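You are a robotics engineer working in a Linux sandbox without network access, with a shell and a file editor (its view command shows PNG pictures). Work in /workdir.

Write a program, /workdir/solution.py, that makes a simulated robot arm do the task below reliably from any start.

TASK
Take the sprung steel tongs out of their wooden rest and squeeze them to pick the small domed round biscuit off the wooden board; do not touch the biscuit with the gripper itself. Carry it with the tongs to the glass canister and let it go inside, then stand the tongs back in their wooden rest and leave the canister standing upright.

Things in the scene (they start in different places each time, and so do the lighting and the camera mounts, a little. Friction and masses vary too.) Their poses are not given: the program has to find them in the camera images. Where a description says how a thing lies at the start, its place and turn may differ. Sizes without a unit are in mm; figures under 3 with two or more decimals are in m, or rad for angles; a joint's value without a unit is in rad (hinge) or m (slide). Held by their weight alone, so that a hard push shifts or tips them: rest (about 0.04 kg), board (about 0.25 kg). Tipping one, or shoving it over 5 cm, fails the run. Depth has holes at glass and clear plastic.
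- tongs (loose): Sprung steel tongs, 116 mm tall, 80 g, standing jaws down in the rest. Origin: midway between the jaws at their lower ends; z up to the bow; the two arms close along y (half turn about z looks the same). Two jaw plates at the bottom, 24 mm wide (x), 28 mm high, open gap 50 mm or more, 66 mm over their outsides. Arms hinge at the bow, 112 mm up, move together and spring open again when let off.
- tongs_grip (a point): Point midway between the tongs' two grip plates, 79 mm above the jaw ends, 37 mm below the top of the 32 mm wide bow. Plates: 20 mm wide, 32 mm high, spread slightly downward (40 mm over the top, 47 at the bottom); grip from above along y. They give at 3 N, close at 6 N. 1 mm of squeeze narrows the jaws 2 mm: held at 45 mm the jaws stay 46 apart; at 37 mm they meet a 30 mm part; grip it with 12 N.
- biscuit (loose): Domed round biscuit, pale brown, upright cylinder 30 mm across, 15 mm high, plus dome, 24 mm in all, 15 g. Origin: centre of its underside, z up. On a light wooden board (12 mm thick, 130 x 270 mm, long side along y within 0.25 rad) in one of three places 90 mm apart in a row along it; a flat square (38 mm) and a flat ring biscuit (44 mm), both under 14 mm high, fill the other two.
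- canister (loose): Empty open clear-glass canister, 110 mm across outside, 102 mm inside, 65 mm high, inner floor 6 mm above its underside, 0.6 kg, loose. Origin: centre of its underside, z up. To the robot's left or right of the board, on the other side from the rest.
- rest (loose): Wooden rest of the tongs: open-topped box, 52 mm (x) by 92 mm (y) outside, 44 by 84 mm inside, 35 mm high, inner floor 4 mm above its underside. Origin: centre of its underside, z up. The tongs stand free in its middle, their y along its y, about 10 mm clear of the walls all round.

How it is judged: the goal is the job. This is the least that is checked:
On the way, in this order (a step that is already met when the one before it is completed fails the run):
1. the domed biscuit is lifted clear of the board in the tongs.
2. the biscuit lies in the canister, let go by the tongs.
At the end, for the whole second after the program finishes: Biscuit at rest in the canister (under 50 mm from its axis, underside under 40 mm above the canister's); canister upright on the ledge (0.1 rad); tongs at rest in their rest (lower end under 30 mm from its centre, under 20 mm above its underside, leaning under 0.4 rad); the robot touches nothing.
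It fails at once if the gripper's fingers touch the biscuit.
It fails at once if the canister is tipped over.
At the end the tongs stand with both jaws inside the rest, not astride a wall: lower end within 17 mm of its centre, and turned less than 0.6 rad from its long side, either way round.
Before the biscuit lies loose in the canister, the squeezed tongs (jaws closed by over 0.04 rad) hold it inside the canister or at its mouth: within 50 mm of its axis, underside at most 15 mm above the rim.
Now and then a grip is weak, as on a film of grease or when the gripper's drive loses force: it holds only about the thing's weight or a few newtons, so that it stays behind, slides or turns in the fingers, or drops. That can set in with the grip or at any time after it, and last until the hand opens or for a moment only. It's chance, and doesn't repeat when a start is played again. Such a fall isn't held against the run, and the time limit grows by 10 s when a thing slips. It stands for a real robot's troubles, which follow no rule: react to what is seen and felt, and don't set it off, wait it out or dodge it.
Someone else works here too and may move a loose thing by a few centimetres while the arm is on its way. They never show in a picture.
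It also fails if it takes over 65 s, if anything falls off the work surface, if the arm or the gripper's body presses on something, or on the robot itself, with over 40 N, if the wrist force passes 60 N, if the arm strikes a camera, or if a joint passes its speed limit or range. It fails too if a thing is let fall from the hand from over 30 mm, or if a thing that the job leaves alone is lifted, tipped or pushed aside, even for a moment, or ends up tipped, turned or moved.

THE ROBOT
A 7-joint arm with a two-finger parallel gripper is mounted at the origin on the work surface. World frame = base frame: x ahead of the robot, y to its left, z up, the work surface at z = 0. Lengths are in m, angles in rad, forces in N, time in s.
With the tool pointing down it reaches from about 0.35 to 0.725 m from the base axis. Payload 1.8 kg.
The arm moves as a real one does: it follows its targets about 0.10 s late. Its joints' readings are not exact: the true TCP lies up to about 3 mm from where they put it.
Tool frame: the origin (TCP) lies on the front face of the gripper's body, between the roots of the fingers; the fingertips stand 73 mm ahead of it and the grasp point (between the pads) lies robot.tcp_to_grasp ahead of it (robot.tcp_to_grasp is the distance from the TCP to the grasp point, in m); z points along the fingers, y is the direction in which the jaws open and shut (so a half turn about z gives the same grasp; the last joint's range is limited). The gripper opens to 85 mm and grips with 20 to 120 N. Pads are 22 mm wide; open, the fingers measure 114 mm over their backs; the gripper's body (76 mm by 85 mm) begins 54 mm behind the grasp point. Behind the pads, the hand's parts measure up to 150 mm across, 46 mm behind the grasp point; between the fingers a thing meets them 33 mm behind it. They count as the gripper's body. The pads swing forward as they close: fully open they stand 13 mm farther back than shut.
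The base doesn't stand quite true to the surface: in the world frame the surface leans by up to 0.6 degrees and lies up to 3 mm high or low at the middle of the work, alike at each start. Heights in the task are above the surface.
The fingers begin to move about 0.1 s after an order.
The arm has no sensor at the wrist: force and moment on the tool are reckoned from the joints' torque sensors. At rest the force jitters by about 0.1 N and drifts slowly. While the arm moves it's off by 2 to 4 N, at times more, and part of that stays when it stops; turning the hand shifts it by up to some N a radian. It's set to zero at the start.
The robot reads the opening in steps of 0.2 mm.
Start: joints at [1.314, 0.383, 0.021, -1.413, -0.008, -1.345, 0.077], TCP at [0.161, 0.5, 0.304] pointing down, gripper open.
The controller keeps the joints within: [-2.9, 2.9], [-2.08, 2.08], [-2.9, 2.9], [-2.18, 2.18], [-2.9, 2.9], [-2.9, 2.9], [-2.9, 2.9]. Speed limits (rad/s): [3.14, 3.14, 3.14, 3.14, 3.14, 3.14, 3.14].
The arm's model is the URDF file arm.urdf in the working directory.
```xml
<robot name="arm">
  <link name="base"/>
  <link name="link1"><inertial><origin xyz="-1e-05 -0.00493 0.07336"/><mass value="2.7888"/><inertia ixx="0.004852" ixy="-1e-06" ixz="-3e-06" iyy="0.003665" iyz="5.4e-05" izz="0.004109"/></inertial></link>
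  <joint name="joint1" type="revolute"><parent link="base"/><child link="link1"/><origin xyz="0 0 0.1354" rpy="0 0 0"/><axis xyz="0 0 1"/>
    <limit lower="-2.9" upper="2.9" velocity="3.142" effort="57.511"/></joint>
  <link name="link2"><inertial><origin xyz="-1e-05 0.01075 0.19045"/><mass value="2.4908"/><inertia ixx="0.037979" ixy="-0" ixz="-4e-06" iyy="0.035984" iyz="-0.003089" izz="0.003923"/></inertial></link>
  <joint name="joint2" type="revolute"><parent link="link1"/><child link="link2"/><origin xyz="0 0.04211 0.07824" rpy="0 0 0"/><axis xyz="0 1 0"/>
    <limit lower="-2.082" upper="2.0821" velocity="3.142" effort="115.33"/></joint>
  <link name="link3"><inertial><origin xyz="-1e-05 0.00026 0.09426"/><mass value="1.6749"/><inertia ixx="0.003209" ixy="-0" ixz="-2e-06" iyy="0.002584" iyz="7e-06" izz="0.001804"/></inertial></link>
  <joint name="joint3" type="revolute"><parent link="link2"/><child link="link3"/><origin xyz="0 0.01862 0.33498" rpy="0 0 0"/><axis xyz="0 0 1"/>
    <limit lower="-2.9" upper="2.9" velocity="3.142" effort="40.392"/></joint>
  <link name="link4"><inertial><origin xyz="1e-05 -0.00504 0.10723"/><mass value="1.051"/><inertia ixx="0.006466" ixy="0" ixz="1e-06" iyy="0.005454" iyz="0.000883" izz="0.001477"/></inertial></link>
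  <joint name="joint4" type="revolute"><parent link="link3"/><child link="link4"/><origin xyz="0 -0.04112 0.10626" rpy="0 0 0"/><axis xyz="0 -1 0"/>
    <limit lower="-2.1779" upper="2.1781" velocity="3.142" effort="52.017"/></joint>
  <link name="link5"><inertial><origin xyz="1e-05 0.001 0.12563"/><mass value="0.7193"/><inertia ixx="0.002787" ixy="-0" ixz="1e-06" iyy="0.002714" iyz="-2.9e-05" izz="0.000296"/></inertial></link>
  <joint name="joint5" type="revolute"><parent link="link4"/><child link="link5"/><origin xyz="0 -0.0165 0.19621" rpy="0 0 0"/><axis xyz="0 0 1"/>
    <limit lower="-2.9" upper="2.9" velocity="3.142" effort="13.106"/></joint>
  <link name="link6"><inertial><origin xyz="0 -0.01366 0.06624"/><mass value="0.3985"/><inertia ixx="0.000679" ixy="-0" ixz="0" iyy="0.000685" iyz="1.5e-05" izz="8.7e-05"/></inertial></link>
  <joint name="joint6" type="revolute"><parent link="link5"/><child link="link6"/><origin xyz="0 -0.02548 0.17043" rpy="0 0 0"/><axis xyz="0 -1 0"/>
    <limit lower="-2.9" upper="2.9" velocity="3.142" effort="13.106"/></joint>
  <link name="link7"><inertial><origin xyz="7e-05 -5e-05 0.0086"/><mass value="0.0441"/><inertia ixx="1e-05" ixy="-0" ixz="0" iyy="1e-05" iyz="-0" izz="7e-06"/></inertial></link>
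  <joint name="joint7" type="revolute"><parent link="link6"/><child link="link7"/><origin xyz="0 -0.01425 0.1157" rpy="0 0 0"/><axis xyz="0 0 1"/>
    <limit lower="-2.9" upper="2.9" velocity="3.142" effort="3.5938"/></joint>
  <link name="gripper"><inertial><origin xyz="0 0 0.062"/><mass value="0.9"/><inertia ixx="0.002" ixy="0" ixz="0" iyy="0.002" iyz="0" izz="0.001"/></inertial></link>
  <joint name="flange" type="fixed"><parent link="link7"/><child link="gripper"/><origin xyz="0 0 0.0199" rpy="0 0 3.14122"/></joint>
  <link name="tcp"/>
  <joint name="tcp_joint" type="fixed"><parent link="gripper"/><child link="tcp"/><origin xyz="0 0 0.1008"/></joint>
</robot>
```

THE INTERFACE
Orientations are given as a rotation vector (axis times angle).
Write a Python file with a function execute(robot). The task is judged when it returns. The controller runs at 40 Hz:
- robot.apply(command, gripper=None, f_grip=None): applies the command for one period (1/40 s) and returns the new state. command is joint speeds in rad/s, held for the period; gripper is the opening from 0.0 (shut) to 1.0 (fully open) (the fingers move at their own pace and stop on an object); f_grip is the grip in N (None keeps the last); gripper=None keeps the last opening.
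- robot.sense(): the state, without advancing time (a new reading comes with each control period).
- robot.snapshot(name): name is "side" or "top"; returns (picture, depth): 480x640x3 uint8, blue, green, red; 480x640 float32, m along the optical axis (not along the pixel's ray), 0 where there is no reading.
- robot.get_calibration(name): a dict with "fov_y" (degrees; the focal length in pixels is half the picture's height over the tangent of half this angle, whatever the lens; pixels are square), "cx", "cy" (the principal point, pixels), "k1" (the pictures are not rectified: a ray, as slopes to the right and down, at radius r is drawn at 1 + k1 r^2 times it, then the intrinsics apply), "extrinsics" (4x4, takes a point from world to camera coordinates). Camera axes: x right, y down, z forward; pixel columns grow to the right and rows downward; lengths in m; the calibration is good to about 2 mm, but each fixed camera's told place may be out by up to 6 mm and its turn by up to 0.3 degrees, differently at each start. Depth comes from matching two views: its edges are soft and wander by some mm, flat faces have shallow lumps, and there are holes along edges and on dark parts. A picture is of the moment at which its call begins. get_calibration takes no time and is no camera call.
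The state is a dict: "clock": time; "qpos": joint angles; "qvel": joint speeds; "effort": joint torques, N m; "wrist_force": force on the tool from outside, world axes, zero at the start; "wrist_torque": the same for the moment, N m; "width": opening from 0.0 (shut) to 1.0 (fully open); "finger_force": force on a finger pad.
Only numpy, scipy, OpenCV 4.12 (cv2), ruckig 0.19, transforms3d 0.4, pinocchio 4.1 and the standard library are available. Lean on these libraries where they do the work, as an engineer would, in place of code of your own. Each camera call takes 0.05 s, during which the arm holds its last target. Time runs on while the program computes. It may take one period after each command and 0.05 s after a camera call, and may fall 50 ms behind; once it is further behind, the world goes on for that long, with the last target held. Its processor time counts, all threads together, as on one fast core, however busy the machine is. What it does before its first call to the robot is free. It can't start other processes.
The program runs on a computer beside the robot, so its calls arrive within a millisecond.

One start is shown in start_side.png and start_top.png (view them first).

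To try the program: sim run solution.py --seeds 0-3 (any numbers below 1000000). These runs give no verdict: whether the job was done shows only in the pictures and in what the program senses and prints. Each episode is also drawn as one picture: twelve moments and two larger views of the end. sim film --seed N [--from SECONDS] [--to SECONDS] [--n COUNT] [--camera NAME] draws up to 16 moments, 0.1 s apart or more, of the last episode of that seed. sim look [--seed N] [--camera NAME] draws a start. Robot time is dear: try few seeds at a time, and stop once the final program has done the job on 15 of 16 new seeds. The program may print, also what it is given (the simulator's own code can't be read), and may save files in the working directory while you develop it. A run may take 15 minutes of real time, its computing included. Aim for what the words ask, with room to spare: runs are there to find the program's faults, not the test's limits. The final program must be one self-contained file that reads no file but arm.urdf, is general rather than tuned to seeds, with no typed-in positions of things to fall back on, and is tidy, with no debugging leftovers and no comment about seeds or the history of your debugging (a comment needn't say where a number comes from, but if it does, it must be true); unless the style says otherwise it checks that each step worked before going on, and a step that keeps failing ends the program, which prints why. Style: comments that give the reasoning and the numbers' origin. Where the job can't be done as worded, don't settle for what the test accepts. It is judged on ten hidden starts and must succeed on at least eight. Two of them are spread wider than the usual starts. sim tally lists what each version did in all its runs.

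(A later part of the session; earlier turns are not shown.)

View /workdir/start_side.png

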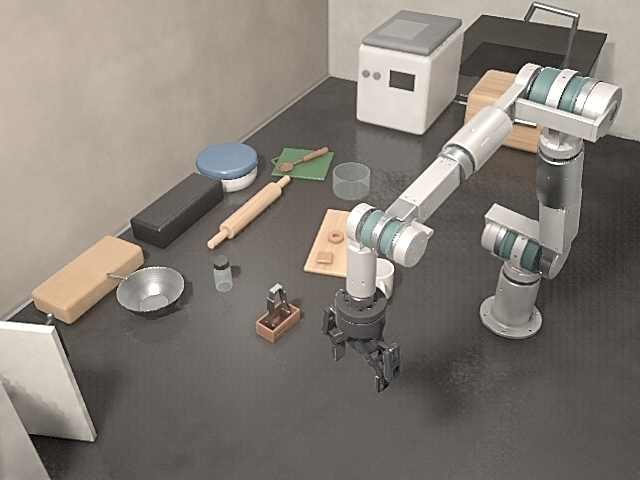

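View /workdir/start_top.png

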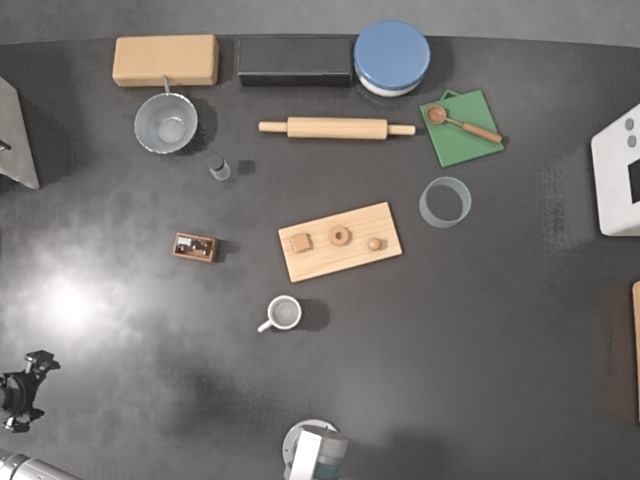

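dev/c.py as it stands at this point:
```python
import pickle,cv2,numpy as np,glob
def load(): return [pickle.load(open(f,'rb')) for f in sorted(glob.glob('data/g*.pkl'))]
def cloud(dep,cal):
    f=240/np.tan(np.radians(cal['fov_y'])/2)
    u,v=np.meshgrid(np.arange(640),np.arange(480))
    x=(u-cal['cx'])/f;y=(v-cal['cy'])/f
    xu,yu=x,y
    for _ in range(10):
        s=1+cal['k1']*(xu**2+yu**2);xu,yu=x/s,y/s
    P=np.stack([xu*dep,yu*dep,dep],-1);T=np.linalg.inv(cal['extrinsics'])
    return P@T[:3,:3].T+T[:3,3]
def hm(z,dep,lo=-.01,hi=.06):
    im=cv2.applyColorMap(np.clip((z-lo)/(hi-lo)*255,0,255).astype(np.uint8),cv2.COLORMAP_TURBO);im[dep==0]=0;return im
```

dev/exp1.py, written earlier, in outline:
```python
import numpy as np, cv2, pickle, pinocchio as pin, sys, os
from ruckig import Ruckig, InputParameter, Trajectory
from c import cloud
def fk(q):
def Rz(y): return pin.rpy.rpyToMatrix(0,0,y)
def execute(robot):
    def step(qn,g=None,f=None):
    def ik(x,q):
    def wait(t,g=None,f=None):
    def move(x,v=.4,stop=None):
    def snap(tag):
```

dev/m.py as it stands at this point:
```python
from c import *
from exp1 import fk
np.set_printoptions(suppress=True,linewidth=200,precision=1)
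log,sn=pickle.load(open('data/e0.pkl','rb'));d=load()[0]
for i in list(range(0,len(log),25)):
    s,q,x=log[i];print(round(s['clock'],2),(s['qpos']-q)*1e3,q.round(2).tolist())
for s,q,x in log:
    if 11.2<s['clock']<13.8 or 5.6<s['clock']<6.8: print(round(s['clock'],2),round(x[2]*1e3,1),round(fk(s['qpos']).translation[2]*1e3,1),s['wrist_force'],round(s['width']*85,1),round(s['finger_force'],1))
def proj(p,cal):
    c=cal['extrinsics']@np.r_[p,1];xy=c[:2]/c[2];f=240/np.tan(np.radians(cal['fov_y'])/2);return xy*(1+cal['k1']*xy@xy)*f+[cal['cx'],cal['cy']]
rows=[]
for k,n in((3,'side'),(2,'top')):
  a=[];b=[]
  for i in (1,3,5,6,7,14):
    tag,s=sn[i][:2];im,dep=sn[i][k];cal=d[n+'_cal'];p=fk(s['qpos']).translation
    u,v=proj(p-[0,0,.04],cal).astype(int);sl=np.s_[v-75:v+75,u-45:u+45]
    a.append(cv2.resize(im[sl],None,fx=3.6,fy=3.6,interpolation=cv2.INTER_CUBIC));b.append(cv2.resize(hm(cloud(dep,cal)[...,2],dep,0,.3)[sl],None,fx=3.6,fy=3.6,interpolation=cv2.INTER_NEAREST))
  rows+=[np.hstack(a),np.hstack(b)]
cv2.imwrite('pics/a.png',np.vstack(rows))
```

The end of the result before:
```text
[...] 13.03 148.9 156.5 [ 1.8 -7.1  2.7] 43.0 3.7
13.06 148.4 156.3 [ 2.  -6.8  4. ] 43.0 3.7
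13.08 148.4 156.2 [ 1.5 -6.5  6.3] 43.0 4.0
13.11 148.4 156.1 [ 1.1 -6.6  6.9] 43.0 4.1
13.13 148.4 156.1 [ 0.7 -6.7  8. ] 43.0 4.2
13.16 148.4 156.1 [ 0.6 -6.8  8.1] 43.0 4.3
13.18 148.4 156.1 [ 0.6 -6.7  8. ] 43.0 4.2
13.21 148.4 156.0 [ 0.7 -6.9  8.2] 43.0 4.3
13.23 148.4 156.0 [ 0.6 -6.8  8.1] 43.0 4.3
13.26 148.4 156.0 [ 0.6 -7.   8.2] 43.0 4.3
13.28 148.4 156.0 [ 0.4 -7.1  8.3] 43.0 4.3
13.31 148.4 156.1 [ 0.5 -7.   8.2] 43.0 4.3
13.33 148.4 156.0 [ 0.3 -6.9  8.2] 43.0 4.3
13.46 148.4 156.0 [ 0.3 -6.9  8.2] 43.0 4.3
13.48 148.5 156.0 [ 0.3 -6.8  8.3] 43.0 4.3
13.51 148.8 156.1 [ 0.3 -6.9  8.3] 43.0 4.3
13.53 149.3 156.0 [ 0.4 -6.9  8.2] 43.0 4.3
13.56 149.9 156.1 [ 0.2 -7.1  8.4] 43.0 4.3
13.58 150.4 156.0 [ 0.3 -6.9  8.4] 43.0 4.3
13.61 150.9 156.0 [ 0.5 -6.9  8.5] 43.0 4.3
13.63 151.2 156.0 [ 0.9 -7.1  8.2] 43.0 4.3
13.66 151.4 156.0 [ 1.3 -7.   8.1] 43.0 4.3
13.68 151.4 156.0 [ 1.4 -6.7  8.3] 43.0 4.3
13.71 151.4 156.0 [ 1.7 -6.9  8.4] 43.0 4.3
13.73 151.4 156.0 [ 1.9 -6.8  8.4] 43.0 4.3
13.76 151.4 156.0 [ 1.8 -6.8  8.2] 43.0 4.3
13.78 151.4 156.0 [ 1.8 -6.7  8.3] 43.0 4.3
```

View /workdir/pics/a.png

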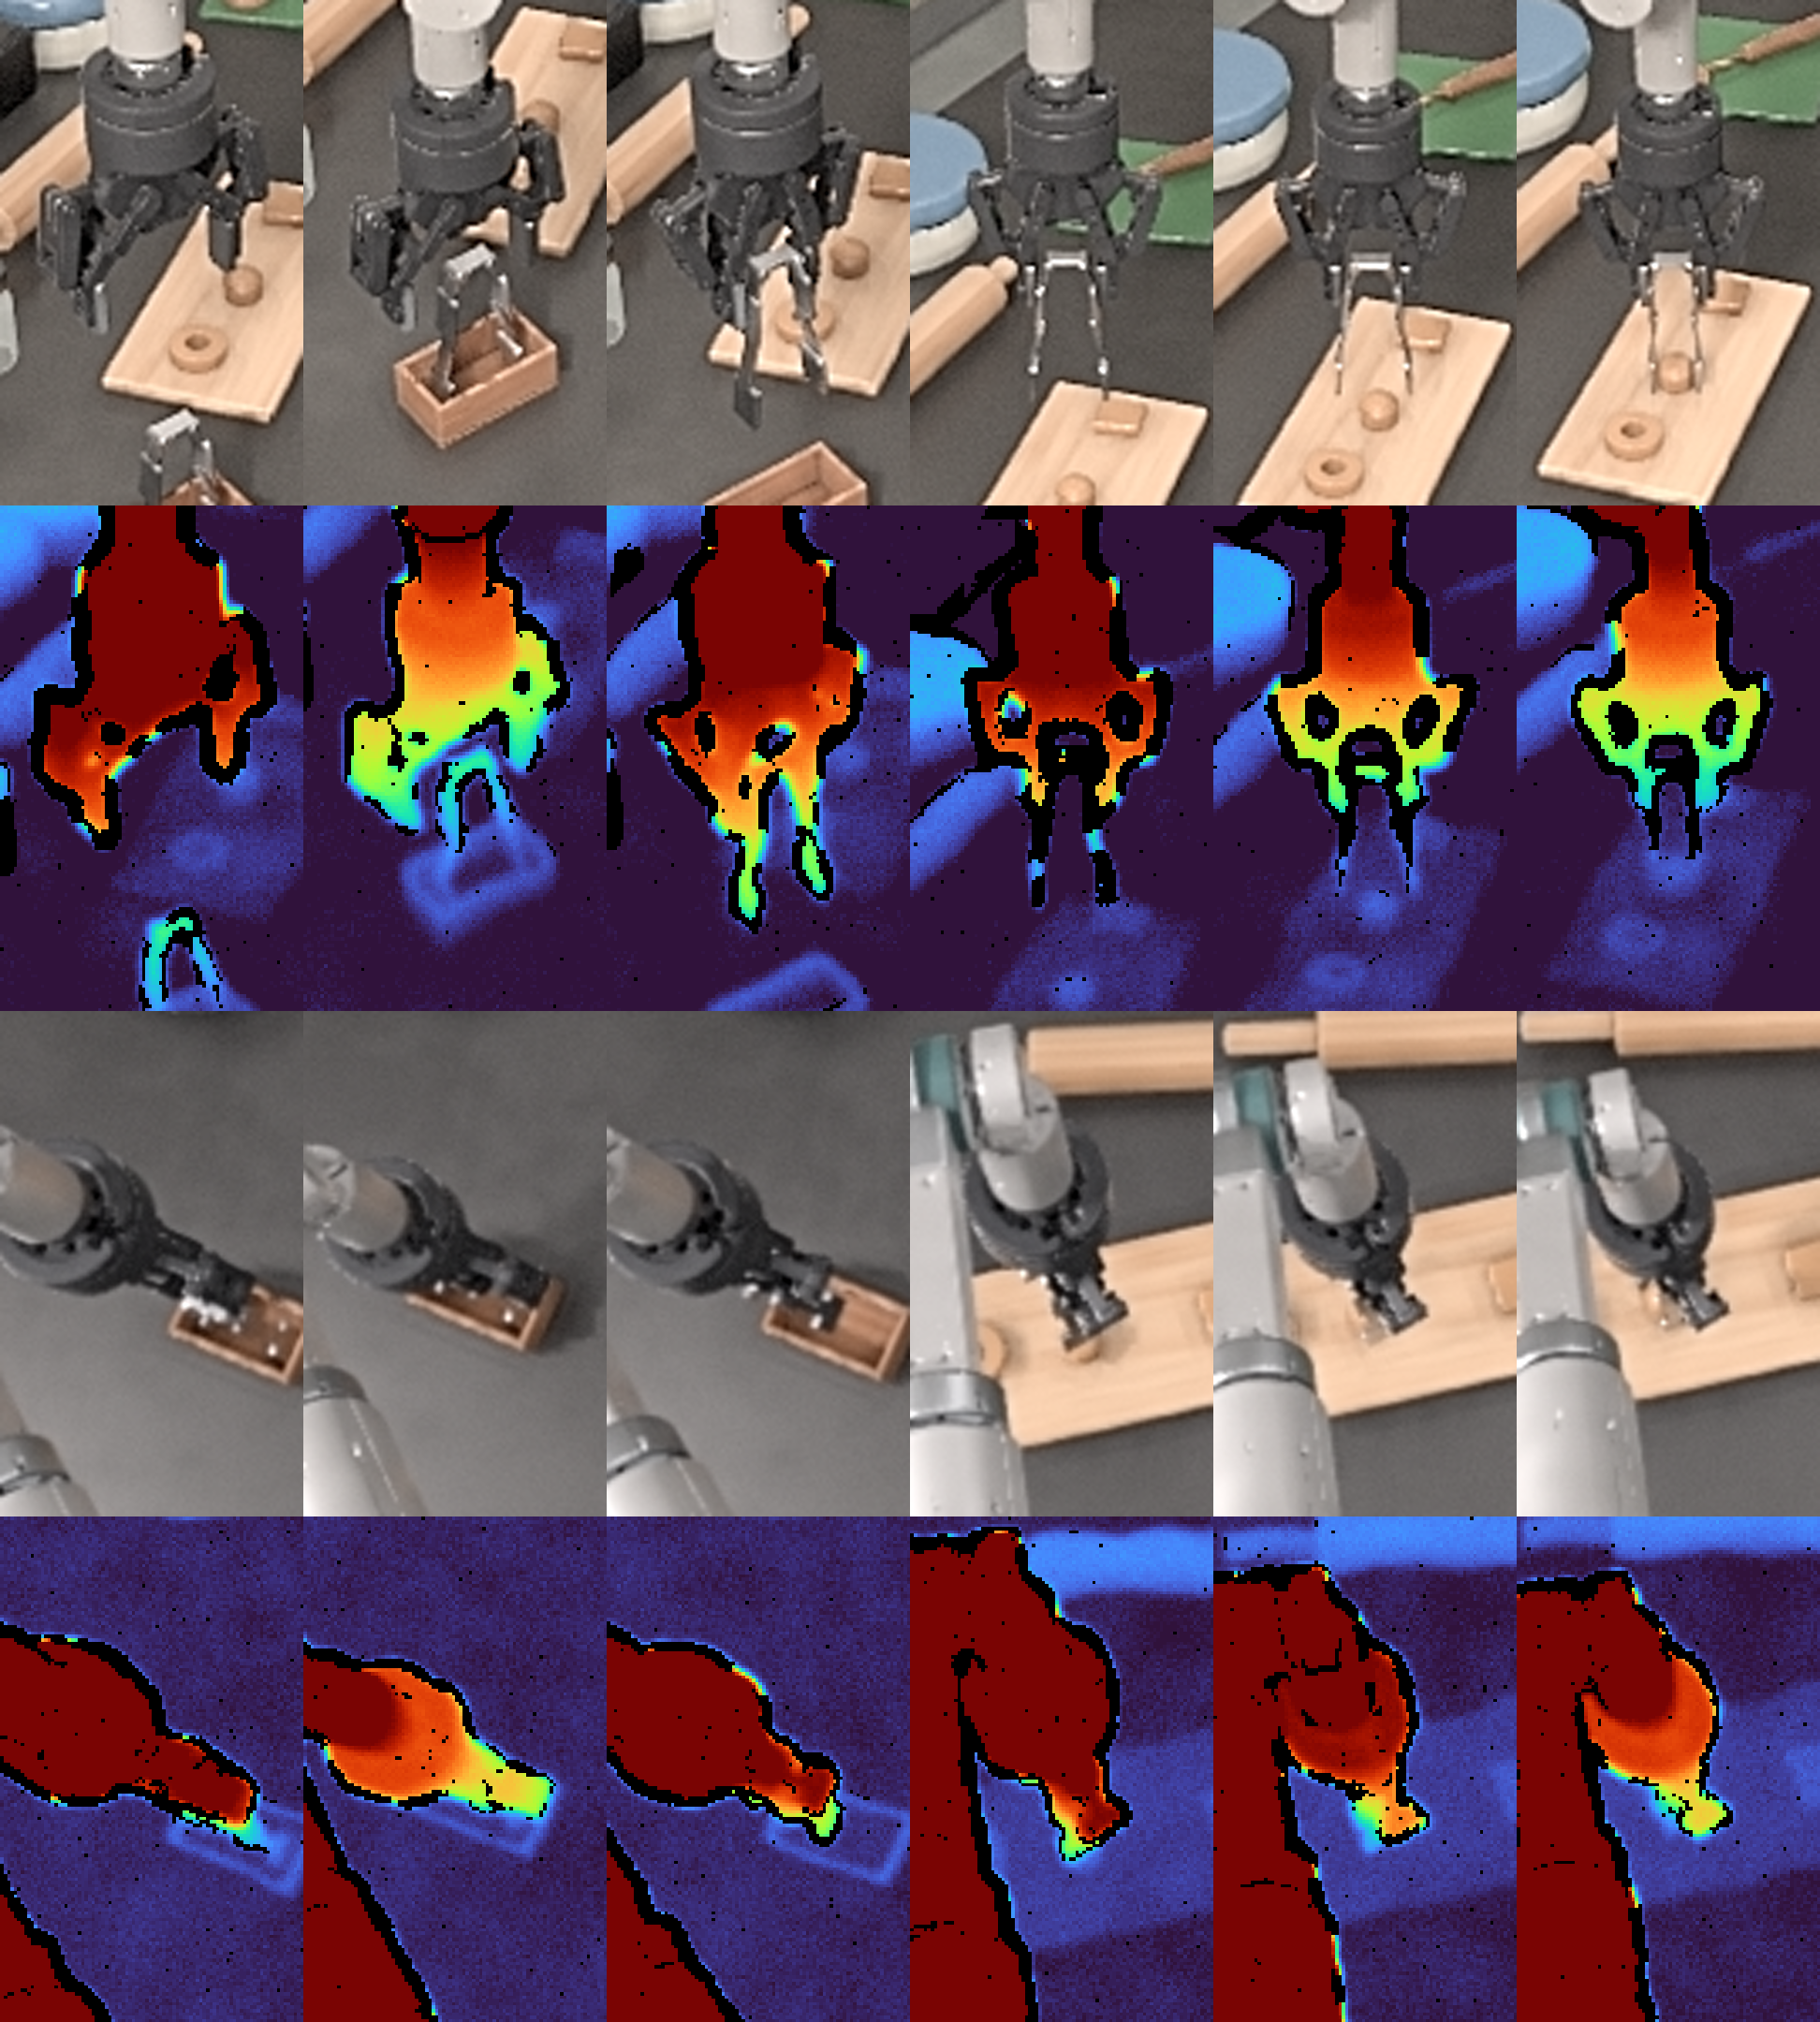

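```bash
cd /workdir; cat > dev/m.py <<'E'
from c import *
from exp1 import fk
np.set_printoptions(suppress=True,linewidth=200,precision=1)
log,sn=pickle.load(open('data/e0.pkl','rb'));d=load()[0]
rows=[]
for k,n in((3,'side'),(2,'top')):
  row=[]
  for i in (0,1,3,6,7):
    tag,s=sn[i][:2];im,dep=sn[i][k];T=fk(s['qpos']);P=(cloud(dep,d[n+'_cal'])[dep>0]-T.translation);col=im[dep>0]
    cam=np.linalg.inv(d[n+'_cal']['extrinsics'])[:3,3]-T.translation;a=cam[:2]/np.linalg.norm(cam[:2]);b=np.array([-a[1],a[0]])
    U,V,Z=P[:,:2]@a,P[:,:2]@b,P[:,2]
    I=np.full((1000,400,3),255,np.uint8)
    for g in range(0,1000,25): I[g]=220
    for g in range(0,400,25): I[:,g]=220
    I[500]=0;I[:,200]=0;I[800]=0
    m=(abs(V)<.012)&(abs(U)<.08)&(Z>-.03)&(Z<.2)
    for u,z in zip(U[m],Z[m]): cv2.circle(I,(int(200+u*2500),int(500-z*2500)),1,(0,0,200),-1)
    for lo,hi,c in((.045,.085,(200,0,0)),(.12,.17,(0,150,0))):
      m=(abs(V)<.08)&(abs(U)<.08)&(Z>lo)&(Z<hi)
      for u,v in zip(U[m],V[m]): cv2.circle(I,(int(200+u*2500),int(800-v*2500)),1,c,-1)
    row.append(I)
  rows.append(np.hstack(row))
cv2.imwrite('pics/a.png',np.vstack(rows))
D=load();rows=[]
for i in (0,3,5):
  d=D[i];row=[]
  for j in range(2):
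    im,dep=d['top'][j];z=cloud(dep,d['top_cal'])[...,2];s=np.s_[160:300,170:440]
    o=cv2.resize(im[s],None,fx=3.6,fy=3.6,interpolation=cv2.INTER_CUBIC);z=cv2.resize(cv2.GaussianBlur(cv2.medianBlur(z.astype('f4'),3),(0,0),1)[s],None,fx=3.6,fy=3.6,interpolation=cv2.INTER_CUBIC)
    z-=np.median(z)
    for t,c in((.007,(0,255,0)),(.018,(255,0,0))): cv2.drawContours(o,cv2.findContours((z>t).astype('u1'),cv2.RETR_LIST,1)[0],-1,c)
    row.append(o)
  rows.append(np.hstack(row))
cv2.imwrite('pics/b.png',np.vstack(rows))
E
python dev/m.py
```

View /workdir/pics/a.png

View /workdir/pics/b.png

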